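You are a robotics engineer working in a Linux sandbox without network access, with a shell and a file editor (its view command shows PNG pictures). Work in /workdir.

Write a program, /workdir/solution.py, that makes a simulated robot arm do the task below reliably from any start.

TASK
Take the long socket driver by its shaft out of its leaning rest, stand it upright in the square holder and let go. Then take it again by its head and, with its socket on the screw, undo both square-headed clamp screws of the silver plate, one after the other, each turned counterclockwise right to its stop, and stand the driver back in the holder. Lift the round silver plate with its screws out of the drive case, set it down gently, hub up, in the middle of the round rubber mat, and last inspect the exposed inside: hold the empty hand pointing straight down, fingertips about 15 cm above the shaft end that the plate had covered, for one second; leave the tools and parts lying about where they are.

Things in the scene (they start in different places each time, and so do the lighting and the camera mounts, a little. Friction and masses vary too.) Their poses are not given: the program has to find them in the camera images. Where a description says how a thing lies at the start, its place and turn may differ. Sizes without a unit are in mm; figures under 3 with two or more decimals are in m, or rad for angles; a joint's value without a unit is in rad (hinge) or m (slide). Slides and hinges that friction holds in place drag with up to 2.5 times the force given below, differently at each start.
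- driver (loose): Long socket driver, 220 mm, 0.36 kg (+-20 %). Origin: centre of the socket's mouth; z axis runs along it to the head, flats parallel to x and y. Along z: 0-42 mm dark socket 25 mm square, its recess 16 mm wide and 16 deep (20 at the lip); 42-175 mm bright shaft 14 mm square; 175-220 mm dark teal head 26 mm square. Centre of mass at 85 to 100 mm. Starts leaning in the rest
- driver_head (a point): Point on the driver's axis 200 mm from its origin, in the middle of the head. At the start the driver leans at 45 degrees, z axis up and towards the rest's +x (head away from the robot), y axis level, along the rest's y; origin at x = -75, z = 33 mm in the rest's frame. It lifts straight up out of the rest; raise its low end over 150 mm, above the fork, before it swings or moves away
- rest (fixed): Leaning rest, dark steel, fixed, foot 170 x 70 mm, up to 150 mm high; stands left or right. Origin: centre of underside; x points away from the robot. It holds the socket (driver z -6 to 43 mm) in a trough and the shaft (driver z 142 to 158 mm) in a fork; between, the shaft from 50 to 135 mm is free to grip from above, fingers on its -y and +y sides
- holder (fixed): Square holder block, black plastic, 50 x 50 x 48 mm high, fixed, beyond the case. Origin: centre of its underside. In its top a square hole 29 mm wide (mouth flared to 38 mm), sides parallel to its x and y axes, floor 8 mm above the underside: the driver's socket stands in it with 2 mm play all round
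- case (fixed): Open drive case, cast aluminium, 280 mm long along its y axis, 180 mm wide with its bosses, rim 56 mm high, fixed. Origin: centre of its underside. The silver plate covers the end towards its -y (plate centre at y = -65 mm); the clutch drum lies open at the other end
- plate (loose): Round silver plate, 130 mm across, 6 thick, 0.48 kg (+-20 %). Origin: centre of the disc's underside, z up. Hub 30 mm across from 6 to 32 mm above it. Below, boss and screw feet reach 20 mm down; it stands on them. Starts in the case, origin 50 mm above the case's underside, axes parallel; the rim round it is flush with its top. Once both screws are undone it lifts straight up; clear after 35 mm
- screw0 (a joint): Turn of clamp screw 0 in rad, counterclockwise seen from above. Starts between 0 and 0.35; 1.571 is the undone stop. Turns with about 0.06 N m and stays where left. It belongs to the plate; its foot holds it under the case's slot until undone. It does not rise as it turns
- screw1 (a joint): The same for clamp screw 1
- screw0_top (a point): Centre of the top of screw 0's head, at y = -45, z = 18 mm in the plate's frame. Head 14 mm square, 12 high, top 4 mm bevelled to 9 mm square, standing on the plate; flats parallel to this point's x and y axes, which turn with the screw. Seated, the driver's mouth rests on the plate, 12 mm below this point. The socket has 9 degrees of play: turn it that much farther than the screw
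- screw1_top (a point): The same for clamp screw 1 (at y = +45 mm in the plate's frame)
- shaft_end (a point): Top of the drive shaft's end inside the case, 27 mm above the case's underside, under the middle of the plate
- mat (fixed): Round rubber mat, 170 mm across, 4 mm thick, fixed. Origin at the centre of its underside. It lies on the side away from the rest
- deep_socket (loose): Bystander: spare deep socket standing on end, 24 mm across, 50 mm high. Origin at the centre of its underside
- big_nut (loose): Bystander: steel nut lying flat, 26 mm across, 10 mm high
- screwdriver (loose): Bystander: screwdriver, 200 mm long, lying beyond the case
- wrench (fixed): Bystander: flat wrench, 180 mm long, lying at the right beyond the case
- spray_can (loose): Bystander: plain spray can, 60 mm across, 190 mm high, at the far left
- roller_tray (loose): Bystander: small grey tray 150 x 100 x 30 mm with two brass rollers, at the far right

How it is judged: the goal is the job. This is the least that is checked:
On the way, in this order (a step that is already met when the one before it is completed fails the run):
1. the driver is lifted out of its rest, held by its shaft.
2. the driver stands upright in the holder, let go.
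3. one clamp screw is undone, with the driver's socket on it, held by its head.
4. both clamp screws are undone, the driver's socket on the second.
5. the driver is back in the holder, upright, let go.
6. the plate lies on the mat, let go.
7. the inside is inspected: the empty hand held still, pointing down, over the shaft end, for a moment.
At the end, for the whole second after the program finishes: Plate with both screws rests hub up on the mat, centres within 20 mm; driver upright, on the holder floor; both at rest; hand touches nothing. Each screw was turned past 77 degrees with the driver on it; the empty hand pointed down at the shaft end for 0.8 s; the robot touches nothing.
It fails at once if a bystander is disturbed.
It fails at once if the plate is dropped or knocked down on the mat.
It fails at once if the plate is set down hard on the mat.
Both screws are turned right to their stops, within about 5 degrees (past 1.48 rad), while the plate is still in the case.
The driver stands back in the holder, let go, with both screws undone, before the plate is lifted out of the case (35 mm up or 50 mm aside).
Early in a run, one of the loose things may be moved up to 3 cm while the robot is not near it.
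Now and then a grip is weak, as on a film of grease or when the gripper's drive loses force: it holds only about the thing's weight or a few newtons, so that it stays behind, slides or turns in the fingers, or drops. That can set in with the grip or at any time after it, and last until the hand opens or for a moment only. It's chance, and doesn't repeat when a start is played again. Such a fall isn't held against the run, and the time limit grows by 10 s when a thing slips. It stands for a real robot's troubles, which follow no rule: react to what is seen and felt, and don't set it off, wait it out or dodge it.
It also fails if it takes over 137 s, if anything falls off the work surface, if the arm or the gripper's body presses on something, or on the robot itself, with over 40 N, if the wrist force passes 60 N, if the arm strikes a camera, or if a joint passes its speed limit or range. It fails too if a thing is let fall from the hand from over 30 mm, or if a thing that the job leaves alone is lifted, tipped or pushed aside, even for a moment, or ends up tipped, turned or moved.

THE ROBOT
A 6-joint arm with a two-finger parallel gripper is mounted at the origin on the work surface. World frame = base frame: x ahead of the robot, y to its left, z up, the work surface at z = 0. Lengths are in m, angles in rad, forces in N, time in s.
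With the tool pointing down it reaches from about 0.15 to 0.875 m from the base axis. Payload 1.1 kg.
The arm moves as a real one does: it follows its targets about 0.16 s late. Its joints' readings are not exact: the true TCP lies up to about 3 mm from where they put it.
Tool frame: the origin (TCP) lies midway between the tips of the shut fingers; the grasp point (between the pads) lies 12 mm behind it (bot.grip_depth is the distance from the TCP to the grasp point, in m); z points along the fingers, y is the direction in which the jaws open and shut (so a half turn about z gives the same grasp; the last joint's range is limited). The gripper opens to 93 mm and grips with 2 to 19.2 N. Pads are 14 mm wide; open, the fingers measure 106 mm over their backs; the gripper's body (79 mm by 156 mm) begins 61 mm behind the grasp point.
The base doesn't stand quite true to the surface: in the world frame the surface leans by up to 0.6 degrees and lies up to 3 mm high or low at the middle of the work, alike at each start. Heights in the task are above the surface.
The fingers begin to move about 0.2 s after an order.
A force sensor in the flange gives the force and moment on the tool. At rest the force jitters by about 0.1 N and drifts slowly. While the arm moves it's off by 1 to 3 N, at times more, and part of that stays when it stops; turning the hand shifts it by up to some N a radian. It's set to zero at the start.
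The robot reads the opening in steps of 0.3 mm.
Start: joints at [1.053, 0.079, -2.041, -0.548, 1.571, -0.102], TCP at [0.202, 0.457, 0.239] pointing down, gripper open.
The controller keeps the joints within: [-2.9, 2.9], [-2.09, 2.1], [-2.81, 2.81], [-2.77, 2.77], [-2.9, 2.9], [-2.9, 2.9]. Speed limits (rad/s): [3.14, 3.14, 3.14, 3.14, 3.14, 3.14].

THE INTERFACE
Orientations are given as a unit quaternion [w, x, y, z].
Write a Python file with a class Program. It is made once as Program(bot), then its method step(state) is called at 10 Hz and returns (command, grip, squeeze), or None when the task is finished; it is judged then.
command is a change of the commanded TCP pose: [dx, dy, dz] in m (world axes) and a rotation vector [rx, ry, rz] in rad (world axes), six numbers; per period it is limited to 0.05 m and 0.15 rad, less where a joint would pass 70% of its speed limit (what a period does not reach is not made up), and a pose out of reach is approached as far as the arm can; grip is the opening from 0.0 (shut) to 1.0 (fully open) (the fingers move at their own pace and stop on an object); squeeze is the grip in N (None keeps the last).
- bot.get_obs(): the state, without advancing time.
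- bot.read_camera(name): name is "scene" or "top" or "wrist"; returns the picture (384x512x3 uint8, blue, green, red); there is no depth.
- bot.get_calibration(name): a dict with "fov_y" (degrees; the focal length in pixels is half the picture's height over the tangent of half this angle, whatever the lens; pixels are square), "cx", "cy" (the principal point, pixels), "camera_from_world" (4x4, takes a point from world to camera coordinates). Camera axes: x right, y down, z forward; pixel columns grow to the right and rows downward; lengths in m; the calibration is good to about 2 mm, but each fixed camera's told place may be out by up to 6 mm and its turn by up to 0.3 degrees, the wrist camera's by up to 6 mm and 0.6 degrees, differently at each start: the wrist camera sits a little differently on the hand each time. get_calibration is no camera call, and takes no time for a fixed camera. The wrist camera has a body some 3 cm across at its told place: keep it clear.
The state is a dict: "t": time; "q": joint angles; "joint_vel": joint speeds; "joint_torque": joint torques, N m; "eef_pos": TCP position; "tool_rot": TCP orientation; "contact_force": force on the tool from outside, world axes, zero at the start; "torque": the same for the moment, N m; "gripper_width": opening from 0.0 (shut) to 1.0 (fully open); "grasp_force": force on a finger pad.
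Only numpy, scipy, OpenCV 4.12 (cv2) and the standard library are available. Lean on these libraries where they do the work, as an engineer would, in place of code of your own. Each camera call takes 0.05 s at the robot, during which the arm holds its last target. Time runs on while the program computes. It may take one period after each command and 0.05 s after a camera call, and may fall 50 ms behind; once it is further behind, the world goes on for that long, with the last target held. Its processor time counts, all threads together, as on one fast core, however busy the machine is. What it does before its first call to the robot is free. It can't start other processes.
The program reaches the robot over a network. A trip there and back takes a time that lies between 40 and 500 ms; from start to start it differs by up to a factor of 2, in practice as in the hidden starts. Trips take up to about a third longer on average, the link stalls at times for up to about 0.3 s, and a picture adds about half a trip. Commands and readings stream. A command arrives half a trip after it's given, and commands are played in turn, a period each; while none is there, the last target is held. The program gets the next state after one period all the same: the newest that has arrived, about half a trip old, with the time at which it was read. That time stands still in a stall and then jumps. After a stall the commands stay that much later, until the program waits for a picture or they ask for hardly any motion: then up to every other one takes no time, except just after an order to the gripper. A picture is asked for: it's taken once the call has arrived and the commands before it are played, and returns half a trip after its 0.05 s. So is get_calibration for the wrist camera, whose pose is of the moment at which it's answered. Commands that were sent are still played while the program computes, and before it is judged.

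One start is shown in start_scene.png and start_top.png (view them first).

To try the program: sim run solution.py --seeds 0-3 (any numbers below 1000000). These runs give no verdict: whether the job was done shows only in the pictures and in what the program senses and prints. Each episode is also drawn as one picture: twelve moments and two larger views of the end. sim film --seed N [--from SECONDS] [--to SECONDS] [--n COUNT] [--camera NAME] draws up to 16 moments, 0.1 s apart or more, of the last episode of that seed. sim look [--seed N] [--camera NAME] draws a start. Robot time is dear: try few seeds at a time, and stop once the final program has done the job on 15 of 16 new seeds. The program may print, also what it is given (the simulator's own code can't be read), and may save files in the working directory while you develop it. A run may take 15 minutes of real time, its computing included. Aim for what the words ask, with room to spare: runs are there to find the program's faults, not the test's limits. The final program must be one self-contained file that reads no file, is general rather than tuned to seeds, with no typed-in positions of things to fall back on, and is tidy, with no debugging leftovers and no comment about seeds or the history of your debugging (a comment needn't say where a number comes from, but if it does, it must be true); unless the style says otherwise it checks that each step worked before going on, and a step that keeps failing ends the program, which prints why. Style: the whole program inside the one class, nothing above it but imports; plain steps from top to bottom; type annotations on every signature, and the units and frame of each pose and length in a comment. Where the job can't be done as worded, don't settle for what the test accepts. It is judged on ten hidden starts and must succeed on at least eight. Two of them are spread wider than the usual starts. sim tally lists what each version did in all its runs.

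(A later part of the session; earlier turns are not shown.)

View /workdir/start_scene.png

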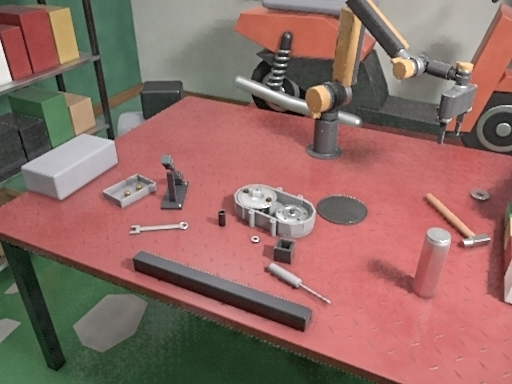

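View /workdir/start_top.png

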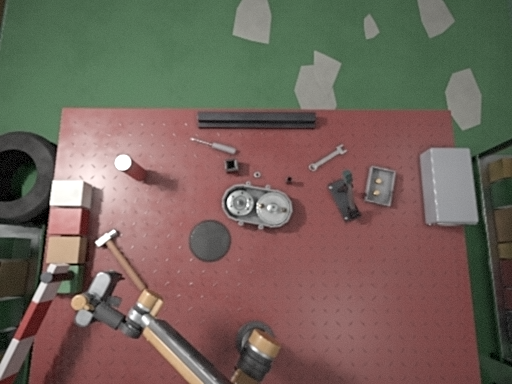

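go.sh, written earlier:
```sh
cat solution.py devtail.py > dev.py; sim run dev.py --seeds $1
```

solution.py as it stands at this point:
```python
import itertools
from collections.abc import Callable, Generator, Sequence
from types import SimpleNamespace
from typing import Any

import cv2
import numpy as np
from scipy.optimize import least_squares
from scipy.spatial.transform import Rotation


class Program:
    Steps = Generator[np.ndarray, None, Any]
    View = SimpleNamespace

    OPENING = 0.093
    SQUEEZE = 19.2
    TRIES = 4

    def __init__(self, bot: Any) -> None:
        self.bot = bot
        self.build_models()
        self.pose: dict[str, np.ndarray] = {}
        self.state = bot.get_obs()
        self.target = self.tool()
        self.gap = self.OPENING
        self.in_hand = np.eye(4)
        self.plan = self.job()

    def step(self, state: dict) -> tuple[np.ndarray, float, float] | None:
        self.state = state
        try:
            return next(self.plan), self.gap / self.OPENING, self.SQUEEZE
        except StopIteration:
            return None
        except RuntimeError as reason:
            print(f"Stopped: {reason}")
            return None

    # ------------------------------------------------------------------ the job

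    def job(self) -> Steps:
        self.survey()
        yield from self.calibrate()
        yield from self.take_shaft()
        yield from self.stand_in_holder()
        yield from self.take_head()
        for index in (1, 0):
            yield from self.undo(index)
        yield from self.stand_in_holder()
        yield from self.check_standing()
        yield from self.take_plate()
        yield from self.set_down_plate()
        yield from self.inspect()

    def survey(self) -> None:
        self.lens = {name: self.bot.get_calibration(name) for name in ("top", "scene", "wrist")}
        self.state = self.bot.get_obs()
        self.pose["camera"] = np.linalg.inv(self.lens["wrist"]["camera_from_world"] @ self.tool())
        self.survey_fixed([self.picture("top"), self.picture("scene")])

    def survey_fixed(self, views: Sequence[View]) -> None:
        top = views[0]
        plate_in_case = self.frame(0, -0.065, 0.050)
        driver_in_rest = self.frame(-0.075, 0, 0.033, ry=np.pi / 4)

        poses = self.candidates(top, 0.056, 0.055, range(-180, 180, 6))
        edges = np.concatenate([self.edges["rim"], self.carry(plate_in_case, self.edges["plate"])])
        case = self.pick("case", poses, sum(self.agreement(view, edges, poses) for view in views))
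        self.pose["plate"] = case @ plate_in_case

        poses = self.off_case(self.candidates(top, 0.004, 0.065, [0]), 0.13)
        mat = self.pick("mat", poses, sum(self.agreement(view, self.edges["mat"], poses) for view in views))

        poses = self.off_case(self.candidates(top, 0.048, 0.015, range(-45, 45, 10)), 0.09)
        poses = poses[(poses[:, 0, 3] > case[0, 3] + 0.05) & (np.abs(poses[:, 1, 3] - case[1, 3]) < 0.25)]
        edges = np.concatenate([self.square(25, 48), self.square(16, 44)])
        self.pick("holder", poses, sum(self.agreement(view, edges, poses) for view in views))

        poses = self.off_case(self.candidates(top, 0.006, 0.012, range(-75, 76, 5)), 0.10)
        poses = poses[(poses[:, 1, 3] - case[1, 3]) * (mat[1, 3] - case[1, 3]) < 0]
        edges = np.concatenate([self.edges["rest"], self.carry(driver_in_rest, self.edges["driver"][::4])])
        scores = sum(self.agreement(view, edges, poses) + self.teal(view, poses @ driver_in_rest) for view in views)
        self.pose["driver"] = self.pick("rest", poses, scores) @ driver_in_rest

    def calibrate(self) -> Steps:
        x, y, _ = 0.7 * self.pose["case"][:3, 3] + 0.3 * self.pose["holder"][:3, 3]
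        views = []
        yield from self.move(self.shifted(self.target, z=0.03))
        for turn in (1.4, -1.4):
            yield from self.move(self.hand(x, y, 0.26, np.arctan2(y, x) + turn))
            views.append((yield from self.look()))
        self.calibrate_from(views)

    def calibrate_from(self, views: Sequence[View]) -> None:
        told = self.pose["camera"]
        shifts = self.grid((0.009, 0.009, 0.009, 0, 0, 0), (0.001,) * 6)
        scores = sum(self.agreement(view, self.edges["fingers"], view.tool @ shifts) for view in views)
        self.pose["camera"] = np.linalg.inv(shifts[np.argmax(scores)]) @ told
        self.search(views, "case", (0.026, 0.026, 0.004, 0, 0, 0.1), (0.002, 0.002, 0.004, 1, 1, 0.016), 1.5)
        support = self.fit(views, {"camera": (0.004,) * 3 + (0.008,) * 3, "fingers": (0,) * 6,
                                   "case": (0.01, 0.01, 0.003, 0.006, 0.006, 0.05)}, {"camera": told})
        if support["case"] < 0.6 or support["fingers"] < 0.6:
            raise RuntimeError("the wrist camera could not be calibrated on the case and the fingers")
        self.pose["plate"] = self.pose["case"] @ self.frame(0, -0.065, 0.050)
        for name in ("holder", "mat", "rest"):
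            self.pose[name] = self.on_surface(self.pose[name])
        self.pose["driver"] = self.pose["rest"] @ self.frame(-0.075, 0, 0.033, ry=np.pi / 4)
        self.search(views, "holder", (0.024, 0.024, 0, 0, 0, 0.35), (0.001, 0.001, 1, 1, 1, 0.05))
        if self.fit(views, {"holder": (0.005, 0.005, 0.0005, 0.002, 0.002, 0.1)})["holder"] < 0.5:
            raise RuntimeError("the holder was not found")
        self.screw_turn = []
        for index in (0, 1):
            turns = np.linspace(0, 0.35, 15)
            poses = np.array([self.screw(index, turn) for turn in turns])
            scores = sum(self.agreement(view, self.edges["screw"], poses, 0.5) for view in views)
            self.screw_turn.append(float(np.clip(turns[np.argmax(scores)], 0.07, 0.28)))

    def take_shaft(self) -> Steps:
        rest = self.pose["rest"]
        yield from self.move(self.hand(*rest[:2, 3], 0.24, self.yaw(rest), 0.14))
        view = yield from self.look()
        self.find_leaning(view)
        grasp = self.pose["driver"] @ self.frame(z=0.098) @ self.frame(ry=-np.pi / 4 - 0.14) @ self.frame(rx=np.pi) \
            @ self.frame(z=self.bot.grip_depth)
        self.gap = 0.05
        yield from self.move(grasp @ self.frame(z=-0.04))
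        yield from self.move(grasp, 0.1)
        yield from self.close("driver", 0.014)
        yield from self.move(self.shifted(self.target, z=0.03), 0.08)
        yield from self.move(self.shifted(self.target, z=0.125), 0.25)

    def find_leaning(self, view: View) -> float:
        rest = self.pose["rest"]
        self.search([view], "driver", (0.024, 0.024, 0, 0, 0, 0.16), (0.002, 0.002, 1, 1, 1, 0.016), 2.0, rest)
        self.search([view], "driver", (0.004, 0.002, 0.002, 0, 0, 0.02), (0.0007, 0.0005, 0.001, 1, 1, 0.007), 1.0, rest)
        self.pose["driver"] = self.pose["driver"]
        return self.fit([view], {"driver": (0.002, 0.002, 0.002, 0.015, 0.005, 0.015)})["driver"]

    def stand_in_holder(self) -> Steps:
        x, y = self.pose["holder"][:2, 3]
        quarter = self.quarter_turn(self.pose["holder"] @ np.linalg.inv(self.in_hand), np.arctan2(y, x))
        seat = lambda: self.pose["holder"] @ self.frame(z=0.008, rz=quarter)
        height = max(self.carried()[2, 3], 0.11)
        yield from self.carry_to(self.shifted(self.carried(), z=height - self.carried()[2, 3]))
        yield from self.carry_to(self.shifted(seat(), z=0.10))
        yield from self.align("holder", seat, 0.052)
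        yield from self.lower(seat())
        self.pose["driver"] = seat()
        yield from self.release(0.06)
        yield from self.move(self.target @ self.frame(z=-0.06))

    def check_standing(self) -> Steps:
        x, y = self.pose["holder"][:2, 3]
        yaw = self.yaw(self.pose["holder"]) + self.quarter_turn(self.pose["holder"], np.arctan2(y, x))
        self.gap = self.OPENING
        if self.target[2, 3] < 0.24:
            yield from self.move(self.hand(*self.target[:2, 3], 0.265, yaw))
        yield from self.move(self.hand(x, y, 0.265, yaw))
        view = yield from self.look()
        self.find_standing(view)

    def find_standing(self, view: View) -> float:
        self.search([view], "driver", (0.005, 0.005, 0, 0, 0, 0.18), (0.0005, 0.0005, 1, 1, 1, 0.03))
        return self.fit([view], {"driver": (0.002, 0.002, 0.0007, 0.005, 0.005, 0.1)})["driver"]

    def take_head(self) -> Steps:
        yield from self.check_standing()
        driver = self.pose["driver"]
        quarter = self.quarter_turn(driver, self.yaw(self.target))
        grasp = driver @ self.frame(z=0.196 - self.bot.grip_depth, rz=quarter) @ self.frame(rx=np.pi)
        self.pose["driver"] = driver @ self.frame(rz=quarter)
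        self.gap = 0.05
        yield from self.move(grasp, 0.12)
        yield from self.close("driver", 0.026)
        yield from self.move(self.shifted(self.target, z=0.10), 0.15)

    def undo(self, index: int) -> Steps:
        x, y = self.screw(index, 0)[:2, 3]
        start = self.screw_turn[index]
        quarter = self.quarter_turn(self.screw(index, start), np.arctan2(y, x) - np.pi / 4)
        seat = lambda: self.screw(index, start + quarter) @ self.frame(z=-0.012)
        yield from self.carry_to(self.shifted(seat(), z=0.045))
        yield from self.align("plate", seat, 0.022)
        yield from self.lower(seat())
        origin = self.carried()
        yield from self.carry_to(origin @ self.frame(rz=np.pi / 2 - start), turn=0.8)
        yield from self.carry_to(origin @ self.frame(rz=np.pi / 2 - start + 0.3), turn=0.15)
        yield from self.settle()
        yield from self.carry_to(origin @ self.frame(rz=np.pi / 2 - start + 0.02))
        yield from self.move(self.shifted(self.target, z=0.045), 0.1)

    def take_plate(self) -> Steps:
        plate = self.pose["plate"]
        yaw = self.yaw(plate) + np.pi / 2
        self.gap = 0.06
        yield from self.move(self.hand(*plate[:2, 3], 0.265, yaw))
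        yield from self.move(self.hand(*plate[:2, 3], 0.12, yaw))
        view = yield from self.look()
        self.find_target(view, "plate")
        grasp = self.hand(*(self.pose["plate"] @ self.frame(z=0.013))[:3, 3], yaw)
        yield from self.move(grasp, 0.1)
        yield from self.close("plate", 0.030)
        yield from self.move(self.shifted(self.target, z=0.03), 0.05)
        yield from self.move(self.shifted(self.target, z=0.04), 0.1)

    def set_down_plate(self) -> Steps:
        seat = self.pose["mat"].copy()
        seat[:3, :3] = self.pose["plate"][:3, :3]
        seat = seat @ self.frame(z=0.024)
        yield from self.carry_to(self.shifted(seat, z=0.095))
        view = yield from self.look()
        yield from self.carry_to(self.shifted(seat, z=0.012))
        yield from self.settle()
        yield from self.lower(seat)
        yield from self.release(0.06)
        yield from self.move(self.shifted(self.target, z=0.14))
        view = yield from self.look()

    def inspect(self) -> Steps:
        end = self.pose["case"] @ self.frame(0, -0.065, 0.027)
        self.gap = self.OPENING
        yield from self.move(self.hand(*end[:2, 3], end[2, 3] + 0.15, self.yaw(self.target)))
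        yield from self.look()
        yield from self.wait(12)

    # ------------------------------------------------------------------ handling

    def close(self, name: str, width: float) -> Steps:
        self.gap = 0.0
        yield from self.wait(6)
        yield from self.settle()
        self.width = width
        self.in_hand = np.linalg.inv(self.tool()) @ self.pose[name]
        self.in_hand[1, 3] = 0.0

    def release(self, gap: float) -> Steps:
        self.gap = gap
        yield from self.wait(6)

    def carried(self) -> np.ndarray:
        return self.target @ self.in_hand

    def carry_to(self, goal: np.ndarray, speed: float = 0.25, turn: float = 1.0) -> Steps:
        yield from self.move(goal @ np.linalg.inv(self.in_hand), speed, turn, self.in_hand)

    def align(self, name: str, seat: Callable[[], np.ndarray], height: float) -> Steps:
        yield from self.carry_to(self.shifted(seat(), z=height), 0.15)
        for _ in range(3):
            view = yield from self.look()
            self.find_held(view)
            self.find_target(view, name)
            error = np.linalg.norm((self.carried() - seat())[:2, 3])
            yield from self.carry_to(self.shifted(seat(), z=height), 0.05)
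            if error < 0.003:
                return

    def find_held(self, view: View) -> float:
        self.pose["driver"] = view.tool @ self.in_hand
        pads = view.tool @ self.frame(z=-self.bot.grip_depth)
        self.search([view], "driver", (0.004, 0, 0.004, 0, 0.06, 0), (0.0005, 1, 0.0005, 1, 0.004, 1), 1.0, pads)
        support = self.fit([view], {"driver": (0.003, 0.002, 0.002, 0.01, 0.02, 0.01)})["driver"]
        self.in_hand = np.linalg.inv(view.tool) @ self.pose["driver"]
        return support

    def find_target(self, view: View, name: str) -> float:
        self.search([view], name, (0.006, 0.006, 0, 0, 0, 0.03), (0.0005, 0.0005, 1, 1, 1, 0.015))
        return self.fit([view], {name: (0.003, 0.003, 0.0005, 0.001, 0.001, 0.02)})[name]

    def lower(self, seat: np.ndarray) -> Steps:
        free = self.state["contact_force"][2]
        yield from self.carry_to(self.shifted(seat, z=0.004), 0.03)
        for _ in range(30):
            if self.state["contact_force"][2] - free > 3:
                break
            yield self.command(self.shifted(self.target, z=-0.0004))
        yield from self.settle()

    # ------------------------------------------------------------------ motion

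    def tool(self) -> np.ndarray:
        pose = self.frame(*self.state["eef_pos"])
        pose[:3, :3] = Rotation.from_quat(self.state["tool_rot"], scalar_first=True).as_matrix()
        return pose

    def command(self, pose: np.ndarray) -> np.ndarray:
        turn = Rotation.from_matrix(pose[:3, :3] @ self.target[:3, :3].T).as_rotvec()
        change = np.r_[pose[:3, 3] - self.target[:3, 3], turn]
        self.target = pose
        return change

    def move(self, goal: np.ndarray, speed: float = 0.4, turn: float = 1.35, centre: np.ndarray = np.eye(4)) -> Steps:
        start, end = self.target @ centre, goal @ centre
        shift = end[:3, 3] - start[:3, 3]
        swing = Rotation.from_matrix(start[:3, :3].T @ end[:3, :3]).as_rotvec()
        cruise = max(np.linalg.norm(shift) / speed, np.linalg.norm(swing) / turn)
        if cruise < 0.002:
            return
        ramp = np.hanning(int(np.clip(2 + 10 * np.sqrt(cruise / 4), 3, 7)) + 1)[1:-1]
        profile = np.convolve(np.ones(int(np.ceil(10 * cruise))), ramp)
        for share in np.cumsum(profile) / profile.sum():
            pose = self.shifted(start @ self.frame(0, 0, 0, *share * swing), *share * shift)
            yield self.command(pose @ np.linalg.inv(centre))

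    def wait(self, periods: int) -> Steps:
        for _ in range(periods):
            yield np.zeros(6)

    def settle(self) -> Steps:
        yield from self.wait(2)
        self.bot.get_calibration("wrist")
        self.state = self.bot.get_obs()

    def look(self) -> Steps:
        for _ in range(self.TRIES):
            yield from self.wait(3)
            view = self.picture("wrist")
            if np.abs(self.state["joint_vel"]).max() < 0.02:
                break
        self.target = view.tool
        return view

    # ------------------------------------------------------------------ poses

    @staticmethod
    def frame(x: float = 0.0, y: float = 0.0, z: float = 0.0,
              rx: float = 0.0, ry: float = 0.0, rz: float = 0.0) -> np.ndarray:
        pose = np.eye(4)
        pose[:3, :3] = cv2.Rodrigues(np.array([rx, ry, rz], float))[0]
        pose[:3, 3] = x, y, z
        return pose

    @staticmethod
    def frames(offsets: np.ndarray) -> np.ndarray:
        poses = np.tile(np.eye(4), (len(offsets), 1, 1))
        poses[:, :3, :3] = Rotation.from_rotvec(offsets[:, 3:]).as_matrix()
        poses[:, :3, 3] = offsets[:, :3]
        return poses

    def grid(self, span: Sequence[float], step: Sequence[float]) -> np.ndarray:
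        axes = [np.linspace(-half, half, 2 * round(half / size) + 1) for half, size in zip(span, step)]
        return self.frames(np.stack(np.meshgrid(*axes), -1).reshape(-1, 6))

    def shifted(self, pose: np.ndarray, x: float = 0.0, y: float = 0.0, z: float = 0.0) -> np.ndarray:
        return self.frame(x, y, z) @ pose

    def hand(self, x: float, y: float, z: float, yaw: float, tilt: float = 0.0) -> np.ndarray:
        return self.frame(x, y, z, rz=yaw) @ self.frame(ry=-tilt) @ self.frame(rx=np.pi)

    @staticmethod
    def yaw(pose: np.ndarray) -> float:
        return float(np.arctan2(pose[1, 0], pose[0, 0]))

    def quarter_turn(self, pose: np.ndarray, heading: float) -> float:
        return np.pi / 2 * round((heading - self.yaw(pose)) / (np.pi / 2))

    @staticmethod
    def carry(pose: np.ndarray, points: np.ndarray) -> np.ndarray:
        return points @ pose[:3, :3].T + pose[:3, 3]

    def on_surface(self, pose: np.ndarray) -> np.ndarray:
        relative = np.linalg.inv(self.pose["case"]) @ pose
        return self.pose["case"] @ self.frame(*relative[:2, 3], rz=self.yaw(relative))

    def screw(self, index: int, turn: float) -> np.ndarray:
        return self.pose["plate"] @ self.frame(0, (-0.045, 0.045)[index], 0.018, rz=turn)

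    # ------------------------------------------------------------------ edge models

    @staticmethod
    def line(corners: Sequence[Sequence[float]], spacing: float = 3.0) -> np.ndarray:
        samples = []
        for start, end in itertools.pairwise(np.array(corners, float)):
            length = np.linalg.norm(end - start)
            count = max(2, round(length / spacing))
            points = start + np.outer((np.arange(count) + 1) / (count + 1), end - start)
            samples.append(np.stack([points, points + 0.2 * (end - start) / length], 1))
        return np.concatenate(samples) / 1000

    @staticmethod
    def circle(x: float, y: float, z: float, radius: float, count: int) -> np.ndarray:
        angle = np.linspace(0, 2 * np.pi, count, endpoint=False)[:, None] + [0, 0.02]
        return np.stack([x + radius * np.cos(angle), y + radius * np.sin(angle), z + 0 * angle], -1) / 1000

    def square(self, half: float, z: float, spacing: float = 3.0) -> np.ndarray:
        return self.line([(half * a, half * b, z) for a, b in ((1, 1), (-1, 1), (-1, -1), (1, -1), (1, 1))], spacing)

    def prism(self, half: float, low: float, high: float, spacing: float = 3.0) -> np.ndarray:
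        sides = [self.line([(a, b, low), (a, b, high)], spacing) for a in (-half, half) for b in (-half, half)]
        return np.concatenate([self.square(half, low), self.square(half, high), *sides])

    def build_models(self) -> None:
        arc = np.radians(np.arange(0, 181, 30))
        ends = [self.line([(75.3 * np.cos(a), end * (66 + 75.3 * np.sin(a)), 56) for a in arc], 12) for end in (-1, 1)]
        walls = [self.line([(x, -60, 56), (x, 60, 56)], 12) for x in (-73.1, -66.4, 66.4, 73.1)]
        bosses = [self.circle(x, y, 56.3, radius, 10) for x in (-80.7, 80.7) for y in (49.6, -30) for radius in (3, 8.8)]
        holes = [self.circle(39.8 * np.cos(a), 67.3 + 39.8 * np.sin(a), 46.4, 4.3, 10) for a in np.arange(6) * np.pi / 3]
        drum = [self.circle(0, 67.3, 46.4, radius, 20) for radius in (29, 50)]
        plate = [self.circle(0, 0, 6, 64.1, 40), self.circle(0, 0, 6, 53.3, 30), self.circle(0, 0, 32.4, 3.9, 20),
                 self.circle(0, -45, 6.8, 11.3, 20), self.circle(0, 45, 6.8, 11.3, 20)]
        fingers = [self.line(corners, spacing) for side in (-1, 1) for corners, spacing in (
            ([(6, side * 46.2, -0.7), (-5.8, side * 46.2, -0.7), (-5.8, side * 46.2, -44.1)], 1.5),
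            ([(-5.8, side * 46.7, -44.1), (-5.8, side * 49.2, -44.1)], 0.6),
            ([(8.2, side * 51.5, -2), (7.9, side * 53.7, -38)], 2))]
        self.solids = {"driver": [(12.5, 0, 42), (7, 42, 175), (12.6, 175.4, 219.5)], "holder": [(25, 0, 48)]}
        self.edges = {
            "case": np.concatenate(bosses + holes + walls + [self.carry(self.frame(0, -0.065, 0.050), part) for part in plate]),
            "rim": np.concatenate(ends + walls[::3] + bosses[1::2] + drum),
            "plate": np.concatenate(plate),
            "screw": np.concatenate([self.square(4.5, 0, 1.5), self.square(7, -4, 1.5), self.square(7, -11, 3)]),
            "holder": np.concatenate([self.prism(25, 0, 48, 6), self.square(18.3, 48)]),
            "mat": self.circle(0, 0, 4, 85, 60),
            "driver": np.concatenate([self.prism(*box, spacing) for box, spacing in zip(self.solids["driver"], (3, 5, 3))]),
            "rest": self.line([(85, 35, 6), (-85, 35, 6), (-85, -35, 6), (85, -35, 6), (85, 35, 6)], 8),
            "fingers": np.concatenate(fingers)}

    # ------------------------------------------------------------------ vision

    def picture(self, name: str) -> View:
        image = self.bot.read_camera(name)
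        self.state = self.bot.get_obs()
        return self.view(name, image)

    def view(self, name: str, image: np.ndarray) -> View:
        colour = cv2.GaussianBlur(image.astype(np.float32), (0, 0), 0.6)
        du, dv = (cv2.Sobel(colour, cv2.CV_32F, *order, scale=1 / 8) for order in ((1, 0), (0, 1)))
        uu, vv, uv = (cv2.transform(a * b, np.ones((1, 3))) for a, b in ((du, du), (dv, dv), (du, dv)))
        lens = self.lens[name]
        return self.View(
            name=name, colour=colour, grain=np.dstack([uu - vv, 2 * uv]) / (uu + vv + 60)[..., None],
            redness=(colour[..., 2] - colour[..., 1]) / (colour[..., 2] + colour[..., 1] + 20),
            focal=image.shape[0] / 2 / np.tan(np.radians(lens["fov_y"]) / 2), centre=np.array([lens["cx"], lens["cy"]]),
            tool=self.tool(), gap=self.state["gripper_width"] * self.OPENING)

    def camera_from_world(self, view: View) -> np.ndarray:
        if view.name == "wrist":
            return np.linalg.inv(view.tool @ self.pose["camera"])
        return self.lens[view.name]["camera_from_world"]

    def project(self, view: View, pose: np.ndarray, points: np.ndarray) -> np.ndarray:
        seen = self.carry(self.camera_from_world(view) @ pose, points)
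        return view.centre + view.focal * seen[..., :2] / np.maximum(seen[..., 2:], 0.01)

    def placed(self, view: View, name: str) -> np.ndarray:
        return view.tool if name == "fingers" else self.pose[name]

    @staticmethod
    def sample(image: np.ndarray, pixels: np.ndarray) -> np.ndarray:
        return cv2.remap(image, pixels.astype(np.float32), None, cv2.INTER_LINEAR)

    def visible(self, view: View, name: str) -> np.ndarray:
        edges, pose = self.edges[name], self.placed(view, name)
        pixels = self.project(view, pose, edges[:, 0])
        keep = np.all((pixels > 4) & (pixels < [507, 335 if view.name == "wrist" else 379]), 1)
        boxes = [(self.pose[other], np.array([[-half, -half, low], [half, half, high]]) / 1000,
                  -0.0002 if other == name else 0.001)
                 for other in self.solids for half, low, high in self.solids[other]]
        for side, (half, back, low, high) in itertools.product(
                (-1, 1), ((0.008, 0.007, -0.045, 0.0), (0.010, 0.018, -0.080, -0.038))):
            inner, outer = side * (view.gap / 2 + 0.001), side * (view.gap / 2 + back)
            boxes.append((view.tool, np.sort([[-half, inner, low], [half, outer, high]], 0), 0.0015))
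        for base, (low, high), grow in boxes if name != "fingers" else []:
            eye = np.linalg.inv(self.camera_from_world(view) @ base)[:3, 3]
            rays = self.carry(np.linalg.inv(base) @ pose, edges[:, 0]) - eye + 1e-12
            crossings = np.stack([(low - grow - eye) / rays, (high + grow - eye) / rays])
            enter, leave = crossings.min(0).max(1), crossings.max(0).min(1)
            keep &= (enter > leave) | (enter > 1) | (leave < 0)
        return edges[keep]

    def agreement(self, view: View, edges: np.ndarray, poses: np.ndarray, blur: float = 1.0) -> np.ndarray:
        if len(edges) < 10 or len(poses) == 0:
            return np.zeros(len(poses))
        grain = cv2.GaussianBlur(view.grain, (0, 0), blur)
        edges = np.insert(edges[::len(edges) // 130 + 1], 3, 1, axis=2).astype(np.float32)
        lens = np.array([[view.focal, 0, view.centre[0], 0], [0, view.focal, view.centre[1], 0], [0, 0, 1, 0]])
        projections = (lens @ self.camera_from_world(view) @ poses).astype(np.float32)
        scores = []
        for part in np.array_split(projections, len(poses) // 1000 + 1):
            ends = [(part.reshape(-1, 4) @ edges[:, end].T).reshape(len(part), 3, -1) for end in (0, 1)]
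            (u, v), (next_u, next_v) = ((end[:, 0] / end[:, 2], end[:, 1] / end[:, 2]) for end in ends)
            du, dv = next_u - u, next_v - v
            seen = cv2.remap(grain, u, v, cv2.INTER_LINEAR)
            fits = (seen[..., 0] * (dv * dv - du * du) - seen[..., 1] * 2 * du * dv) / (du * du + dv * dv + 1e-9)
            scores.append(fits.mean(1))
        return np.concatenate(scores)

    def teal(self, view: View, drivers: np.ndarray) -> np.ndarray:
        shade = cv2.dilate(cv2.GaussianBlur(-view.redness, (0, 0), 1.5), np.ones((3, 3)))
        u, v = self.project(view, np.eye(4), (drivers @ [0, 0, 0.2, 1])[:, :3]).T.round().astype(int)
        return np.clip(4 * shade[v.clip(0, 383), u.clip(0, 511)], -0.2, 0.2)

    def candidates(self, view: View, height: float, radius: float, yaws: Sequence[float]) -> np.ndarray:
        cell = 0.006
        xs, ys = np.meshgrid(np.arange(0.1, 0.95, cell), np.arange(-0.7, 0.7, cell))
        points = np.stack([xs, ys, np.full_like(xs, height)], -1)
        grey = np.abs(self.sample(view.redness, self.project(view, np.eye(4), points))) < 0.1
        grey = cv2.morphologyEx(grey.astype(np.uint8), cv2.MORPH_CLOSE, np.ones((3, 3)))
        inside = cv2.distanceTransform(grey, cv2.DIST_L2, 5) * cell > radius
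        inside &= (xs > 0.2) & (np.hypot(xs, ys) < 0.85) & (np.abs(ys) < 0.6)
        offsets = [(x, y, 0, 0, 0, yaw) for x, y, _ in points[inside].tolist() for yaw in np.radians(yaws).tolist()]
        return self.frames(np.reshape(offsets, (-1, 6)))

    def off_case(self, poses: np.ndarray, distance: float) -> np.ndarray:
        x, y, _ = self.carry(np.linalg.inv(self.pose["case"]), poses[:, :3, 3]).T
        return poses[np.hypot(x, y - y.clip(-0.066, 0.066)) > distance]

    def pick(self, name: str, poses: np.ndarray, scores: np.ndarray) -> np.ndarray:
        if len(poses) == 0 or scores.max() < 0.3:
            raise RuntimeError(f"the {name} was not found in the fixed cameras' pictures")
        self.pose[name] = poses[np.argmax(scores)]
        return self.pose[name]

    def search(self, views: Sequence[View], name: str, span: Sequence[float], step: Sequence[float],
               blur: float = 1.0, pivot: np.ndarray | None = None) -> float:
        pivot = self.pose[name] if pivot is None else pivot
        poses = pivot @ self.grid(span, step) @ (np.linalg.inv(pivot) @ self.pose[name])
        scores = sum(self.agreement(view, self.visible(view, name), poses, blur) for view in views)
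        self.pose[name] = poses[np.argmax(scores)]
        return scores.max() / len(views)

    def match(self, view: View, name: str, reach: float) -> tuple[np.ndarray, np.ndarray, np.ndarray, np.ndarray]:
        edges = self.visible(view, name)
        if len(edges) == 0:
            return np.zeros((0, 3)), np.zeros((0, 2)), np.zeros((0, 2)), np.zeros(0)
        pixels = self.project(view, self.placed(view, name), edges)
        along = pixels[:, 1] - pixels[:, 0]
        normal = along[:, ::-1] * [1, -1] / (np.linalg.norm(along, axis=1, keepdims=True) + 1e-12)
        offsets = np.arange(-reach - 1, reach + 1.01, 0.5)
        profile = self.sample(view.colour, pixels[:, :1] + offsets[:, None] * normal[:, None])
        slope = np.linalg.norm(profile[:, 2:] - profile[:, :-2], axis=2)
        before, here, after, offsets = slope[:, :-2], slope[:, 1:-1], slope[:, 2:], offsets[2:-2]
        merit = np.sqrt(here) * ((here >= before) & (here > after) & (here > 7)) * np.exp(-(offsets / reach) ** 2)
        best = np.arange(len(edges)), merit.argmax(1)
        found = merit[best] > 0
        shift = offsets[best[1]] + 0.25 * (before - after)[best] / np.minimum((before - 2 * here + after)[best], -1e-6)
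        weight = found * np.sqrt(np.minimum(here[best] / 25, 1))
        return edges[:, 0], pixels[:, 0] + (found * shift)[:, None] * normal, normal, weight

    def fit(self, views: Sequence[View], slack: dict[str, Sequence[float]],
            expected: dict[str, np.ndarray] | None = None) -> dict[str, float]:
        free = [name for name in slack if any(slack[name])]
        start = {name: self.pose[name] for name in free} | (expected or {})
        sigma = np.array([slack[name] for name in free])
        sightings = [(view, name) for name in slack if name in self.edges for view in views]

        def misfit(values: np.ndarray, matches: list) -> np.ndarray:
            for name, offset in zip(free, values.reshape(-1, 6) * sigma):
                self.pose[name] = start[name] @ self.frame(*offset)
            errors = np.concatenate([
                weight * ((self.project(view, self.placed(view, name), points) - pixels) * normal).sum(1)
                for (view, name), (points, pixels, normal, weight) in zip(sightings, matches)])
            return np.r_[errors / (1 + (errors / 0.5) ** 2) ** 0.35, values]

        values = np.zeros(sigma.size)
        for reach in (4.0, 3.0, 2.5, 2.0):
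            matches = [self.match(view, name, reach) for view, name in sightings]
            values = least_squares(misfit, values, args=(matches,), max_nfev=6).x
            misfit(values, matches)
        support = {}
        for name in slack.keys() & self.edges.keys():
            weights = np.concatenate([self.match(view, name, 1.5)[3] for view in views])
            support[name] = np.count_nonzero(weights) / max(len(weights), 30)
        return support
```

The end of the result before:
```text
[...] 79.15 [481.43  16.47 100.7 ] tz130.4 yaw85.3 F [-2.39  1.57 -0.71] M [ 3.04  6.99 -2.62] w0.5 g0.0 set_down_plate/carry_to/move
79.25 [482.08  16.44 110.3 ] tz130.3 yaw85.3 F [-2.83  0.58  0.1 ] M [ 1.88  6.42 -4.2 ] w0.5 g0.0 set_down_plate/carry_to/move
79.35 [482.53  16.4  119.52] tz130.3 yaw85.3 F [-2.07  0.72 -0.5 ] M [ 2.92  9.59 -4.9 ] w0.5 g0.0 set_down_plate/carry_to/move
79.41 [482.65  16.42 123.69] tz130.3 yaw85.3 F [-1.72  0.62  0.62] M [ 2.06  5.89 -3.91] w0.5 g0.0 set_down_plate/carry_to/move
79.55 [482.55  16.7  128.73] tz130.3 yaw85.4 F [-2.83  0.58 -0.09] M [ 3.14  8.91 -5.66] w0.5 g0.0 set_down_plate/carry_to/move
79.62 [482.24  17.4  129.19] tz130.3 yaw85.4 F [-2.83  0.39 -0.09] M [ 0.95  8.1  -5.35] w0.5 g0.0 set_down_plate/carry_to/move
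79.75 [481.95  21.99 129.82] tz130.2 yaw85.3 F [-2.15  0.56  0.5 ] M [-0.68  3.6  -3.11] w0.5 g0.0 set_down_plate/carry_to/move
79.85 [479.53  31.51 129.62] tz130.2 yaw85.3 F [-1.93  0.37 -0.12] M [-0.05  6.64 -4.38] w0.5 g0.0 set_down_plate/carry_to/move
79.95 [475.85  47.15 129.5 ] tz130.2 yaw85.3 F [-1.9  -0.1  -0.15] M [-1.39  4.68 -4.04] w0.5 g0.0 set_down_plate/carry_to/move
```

```bash
cd /workdir; python3 tl.py t -1 35 46 3; python3 tl.py t -1 1 10 4
```

```text
35.29 [489.04  63.27 232.94] tz233.2 yaw4.4 F [ 3.32 -5.1   0.11] M [-14.91 -11.56  20.23] w0.5 g0.0 undo/carry_to/move
35.59 [489.03  63.27 232.92] tz233.2 yaw4.4 F [ 3.39 -5.02 -0.24] M [-14.66 -12.15  20.24] w0.5 g0.0 undo/carry_to/move
35.89 [488.98  63.52 232.88] tz233.2 yaw8.6 F [ 3.44 -4.25 -0.27] M [-12.96 -11.64  19.57] w0.5 g0.0 undo/carry_to/move
36.18 [488.78  64.09 232.59] tz233.2 yaw19.8 F [ 3.03 -3.46  0.47] M [ -9.75 -10.78  13.96] w0.5 g0.0 undo/carry_to/move
36.40 [488.5   64.56 232.14] tz233.2 yaw29.5 F [ 2.94 -2.71 -0.62] M [ -7.81 -10.55  12.55] w0.5 g0.0 undo/carry_to/move
36.80 [487.99  65.08 231.45] tz233.2 yaw42.4 F [ 1.55 -1.32 -0.02] M [-3.22 -6.36  6.22] w0.5 g0.0 undo/carry_to/move
37.08 [487.67  65.32 232.07] tz233.2 yaw51.9 F [ 0.63 -0.81  0.91] M [-0.57 -3.32  3.1 ] w0.5 g0.0 undo/carry_to/move
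37.39 [487.    65.66 232.08] tz233.2 yaw65.7 F [-0.09  0.3  -0.57] M [ 0.98  1.3  -1.28] w0.5 g0.0 undo/carry_to/move
37.68 [486.31  65.81 232.06] tz233.2 yaw78.4 F [-1.23  0.49  0.74] M [ 1.45  3.96 -3.27] w0.5 g0.0 undo/carry_to/move
37.99 [485.94  65.82 232.21] tz233.2 yaw85.2 F [-2.01  0.51  0.31] M [ 2.43  5.4  -4.37] w0.5 g0.0 undo/carry_to/move
38.27 [485.91  65.82 232.8 ] tz233.2 yaw86.1 F [-2.04  0.36 -0.64] M [ 2.7   8.05 -4.3 ] w0.5 g0.0 undo/carry_to/move
38.58 [485.81  65.81 232.93] tz233.2 yaw87.9 F [-2.6   0.59 -0.3 ] M [ 2.96  8.11 -4.83] w0.5 g0.0 undo/carry_to/move
38.88 [485.68  65.81 232.95] tz233.2 yaw90.3 F [-2.63  0.49 -0.18] M [ 3.39  9.24 -4.96] w0.5 g0.0 undo/carry_to/move
39.17 [485.55  65.89 232.94] tz233.2 yaw92.6 F [-3.6   0.73  0.09] M [ 2.18  9.96 -5.49] w0.5 g0.0 undo/carry_to/move
39.49 [485.4   65.93 232.94] tz233.2 yaw95.3 F [-3.62  0.64  0.43] M [ 2.52 11.09 -6.3 ] w0.5 g0.0 undo/carry_to/move
39.79 [485.26  65.98 232.94] tz233.2 yaw97.8 F [-3.57  0.59 -0.19] M [ 2.44 10.57 -6.47] w0.5 g0.0 undo/carry_to/move
40.03 [485.17  65.87 232.95] tz233.2 yaw99.7 F [-3.43  0.12 -0.18] M [ 2.01 12.29 -6.31] w0.5 g0.0 undo/settle/wait
40.74 [485.02  65.64 232.94] tz233.2 yaw103.0 F [-4.16  0.62 -0.02] M [ 3.62 13.58 -4.59] w0.5 g0.0 undo/carry_to/move
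41.04 [485.01  65.63 232.93] tz233.2 yaw103.0 F [-4.39  0.64 -0.3 ] M [ 2.86 13.61 -4.79] w0.5 g0.0 undo/carry_to/move
41.34 [484.66  65.62 232.71] tz246.7 yaw95.9 F [-2.68  0.95 -0.55] M [ 3.21 11.93 -6.11] w0.5 g0.0 undo/move
41.64 [485.17  65.47 233.87] tz272.4 yaw87.5 F [-2.64  0.34 -0.49] M [ 3.8   9.31 -4.54] w0.5 g0.0 undo/move
41.94 [485.85  65.41 248.29] tz278.2 yaw86.9 F [-2.86  1.07 -1.02] M [ 4.52  8.68 -3.2 ] w0.5 g0.0 undo/carry_to/move
42.23 [486.11  65.7  272.52] tz278.6 yaw86.9 F [-2.72  0.34 -0.27] M [ 3.54  9.69 -5.42] w0.5 g0.0 undo/carry_to/move
42.52 [485.77  65.73 277.61] tz279.3 yaw86.3 F [-2.27  0.77 -0.67] M [ 4.2   7.87 -4.26] w0.5 g0.0 undo/carry_to/move
42.84 [485.82  61.5  278.08] tz280.0 yaw76.6 F [-0.56  0.46 -1.16] M [ 3.52  3.36 -2.08] w0.5 g0.0 undo/carry_to/move
43.13 [486.08  52.87 278.79] tz280.8 yaw60.6 F [0.26 0.24 0.28] M [ 1.89 -2.65  2.75] w0.5 g0.0 undo/carry_to/move
43.44 [486.27  43.43 279.57] tz281.5 yaw42.9 F [ 1.93 -1.03 -0.37] M [-3.54 -5.47  5.03] w0.5 g0.0 undo/carry_to/move
43.59 [486.29  38.77 279.93] tz282.2 yaw34.4 F [ 2.71 -1.69 -0.51] M [-3.27 -8.98  8.97] w0.5 g0.0 undo/carry_to/move
44.03 [486.02  25.26 280.99] tz283.0 yaw10.0 F [ 3.77 -4.51 -0.25] M [-10.68 -13.18  18.67] w0.5 g0.0 undo/carry_to/move
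44.34 [485.55  15.74 281.75] tz283.7 yaw-7.1 F [ 2.89 -5.93  0.13] M [-19.27 -12.45  24.39] w0.5 g0.0 undo/carry_to/move
44.64 [485.24   6.11 283.11] tz284.4 yaw-24.2 F [ 3.48 -6.72 -0.16] M [-24.59 -10.76  30.31] w0.5 g0.0 undo/carry_to/move
44.94 [484.64  -3.47 284.46] tz285.2 yaw-41.3 F [  1.62 -10.06  -0.09] M [-31.07  -7.61  35.7 ] w0.5 g0.0 undo/carry_to/move
45.22 [483.21 -12.03 284.93] tz285.7 yaw-57.1 F [  1.08 -10.94  -0.38] M [-33.    -4.71  36.48] w0.5 g0.0 undo/carry_to/move
45.53 [481.75 -21.65 285.74] tz280.0 yaw-75.1 F [ -0.64 -11.28   0.16] M [-36.49  -0.69  39.72] w0.5 g0.0 undo/align/carry_to/move
45.84 [480.61 -28.36 286.3 ] tz262.8 yaw-87.7 F [ -2.35 -11.7    0.11] M [-37.28   5.66  38.39] w0.5 g0.0 undo/align/look/wait
1.49 [201.26 456.21 241.22] tz267.3 yaw66.2 F [-1.06 -0.29 -0.89] M [-0.07  1.97 -0.92] w93.1 g0.0 calibrate/move
1.89 [209.67 449.88 268.72] tz265.1 yaw66.9 F [-0.91  1.29  0.37] M [ 3.78  2.54 -0.92] w93.1 g0.0 calibrate/move
2.30 [291.16 365.05 266.99] tz262.7 yaw72.7 F [-1.09  1.8   0.45] M [ 2.48  2.64 -1.23] w93.1 g0.0 calibrate/move
2.69 [390.17 259.23 265.07] tz260.5 yaw79.8 F [-2.45  1.16  0.15] M [ 1.4   6.24 -4.52] w93.1 g0.0 calibrate/move
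3.08 [488.5  155.72 263.19] tz260.0 yaw86.8 F [-1.9   1.04  0.64] M [-0.27  7.41 -5.78] w93.1 g0.0 calibrate/look/wait
3.93 [540.56 100.6  260.88] tz261.0 yaw90.7 F [-2.72  0.45 -0.39] M [ 2.46  9.84 -4.94] w93.1 g0.0 calibrate/move
4.33 [540.7  100.36 260.79] tz260.9 yaw89.8 F [-2.82  0.61  0.37] M [ 1.79  8.48 -5.04] w93.1 g0.0 calibrate/move
4.74 [540.72 100.29 260.78] tz260.7 yaw72.1 F [-1.    0.64  0.52] M [ 1.24  3.24 -1.81] w93.1 g0.0 calibrate/move
5.14 [540.85 100.21 260.87] tz260.5 yaw41.9 F [ 1.73 -1.58 -0.58] M [-4.98 -4.29  3.68] w93.1 g0.0 calibrate/move
5.54 [541.03 100.12 261.  ] tz260.3 yaw12.0 F [ 3.61 -4.74  1.32] M [-12.87 -10.75  17.34] w93.1 g0.0 calibrate/move
5.95 [541.12  99.95 261.03] tz260.1 yaw-18.6 F [ 3.45 -6.66  0.2 ] M [-21.69 -11.76  27.19] w93.1 g0.0 calibrate/move
6.35 [541.17  99.78 260.76] tz260.0 yaw-48.5 F [ 1.17 -9.71  0.49] M [-32.21  -4.16  36.82] w93.1 g0.0 calibrate/move
6.74 [541.19  99.67 260.62] tz259.7 yaw-68.0 F [  0.23 -11.01   0.22] M [-33.93   1.61  38.81] w93.1 g0.0 take_shaft/move
7.88 [540.67  99.16 259.73] tz252.5 yaw-69.7 F [ -0.44 -11.25   0.89] M [-33.23   2.55  39.16] w93.1 g0.0 take_shaft/move
8.28 [547.2   35.63 254.14] tz242.7 yaw-58.9 F [  0.1  -10.49  -0.67] M [-31.09  -1.06  37.43] w93.1 g0.0 take_shaft/move
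8.64 [558.41 -96.74 245.92] tz240.0 yaw-37.4 F [  2.13 -10.4    1.69] M [-29.95  -2.08  32.6 ] w93.1 g0.0 take_shaft/look/wait
9.61 [ 567.92 -201.67  239.79] tz202.9 yaw-20.0 F [ 3.99 -8.67  0.96] M [-27.68  -4.76  29.92] w93.1 g0.0 take_shaft/move
```

```bash
cd /workdir; python3 - <<'E'
s=open('solution.py').read()
a=s.index("    def stand_in_holder"); b=s.index("    def check_standing")
s=s[:a]+'''    def stand_in_holder(self) -> Steps:
        x, y = self.pose["holder"][:2, 3]
        quarter = self.quarter_turn(self.pose["holder"] @ np.linalg.inv(self.in_hand), np.arctan2(y, x))
        seat = lambda: self.pose["holder"] @ self.frame(z=0.008, rz=quarter)
        if self.width < 0.02:
            side = np.sign(self.carried()[1, 3] - y)
            yield from self.carry_to(self.shifted(seat(), -0.13, 0.09 * side, 0.16))
            view = yield from self.look()
            self.find_held(view)
            self.find_target(view, "holder")
            yield from self.carry_to(self.shifted(seat(), z=0.15))
            yield from self.carry_to(self.shifted(seat(), z=0.05))
        else:
            yield from self.carry_to(self.shifted(seat(), z=0.095))
            yield from self.align("holder", seat, 0.052)
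        yield from self.lower(seat(), 0.028)
        self.pose["driver"] = self.carried()
        yield from self.release(0.06)
        yield from self.move(self.target @ self.frame(z=-0.06))

'''+s[b:]
a=s.index("    def lower("); b=s.index("    # ------------------------------------------------------------------ motion")
s=s[:a]+'''    def lower(self, seat: np.ndarray, entry: float) -> Steps:
        free = self.state["contact_force"][2]
        yield from self.carry_to(self.shifted(seat, z=entry), 0.03)
        yield from self.settle()
        if self.state["contact_force"][2] - free > 6:
            raise RuntimeError("blocked")
        yield from self.carry_to(self.shifted(seat, z=0.003), 0.04)
        for _ in range(20):
            if self.state["contact_force"][2] - free > 3:
                break
            yield self.command(self.shifted(self.target, z=-0.0006))
        yield from self.settle()
        yield from self.move(self.shifted(self.target, z=self.tool()[2, 3] - self.target[2, 3]), 0.03)

'''+s[b:]
s=s.replace('''0.022)
        yield from self.lower(seat())''','''0.022)
        yield from self.lower(seat(), 0.004)''').replace("yield from self.lower(seat)","yield from self.lower(seat, 0.005)")
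s=s.replace('''        self.search([view], name, (0.006, 0.006, 0, 0, 0, 0.03), (0.0005, 0.0005, 1, 1, 1, 0.015))
        return self.fit([view], {name: (0.003, 0.003, 0.0005, 0.001, 0.001, 0.02)})[name]''','''        known = self.pose[name]
        self.search([view], name, (0.006, 0.006, 0, 0, 0, 0.03), (0.0005, 0.0005, 1, 1, 1, 0.015))
        support = self.fit([view], {name: (0.003, 0.003, 0.0005, 0.001, 0.001, 0.02)})[name]
        if support < 0.6:
            self.pose[name] = known
        return support''')
s=s.replace("np.count_nonzero(weights) / max","int(np.count_nonzero(weights)) / max")
open('solution.py','w').write(s)
E
sh go.sh 6; python3 tl.py e -1; python3 tl.py v -1
```

View /workdir/d/m.png

```text
seed 6: ran (87.1 s, 0.69 s of it while the program computed)
  peaks (forces smoothed over 0.04 s; joint_speed as a share of its limit): {'wrist_N': 20.49, 'joint_speed': 0.7}
  printed:
    d/r_1799214723930233.pkl
seed 6 drawn, picture: /workdir/pics/film_18_6.png
1 run
0.9 calibrate
7.2   fit v3 {'fingers': (0.98, ''), 'case': (0.95, [486.8, 84.3, -2.7, 0.2, 0.1, -4.2])}
7.2   fit v3 {'holder': (0.94, [660.7, 149.1, -3.0, 0.2, 0.1, -0.8])}
7.2 take_shaft
9.5   fit v4 {'driver': (0.87, [495.8, -171.9, 31.1, 7.5, 44.7, -18.5])}
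10.7   close driver 0.014
13.3 stand_in_holder
15.5   fit v5 {'driver': (0.88, [529.9, 58.8, 164.0, 0.3, 0.7, -0.3])}
15.5   fit v5 {'holder': (1.0, [664.4, 151.9, -3.1, 0.2, 0.1, 0.7])}
17.4   lower 0.028
20.8   release 0.06
21.7 take_head
21.7   check_standing
23.7     fit v6 {'driver': (0.88, [665.0, 152.8, 7.1, 0.2, 0.1, -4.7])}
24.5   close driver 0.026
26.7 undo 1
27.9   align plate 0.022
29.0     fit v7 {'driver': (0.8, [483.5, 64.0, 71.1, 0.1, 0.2, 4.6])}
29.0     fit v7 {'plate': (0.95, [482.5, 18.8, 47.0, 0.2, 0.1, -4.1])}
29.3   lower 0.004
39.5 undo 0
43.1   align plate 0.022
44.2     fit v8 {'driver': (0.85, [480.6, -26.3, 71.9, -0.1, -0.5, -89.8])}
44.2     fit v8 {'plate': (0.98, [483.3, 18.1, 47.1, 0.2, 0.1, -5.7])}
44.5   lower 0.004
54.9 stand_in_holder
56.5   align holder 0.052
57.8     fit v9 {'driver': (0.81, [666.3, 151.3, 58.4, 0.2, -0.1, 0.7])}
57.8     fit v9 {'holder': (0.85, [660.8, 151.1, -3.2, 0.2, 0.1, -0.7])}
58.9     fit v10 {'driver': (0.78, [661.0, 150.8, 55.6, 0.1, 0.2, -0.6])}
58.9     fit v10 {'holder': (0.84, [660.9, 150.8, -3.2, 0.2, 0.1, -0.6])}
59.1   lower 0.028
64.5   release 0.06
65.4 check_standing
66.3   fit v11 {'driver': (0.8, [661.0, 151.9, 0.9, 0.2, 0.1, -3.0])}
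66.3 take_plate
69.4   fit v12 {'plate': (0.95, [481.7, 17.1, 47.3, 0.2, 0.1, -3.5])}
70.4   close plate 0.03
73.2 set_down_plate
77.0   lower 0.005
80.2   release 0.06
82.3 inspect
```

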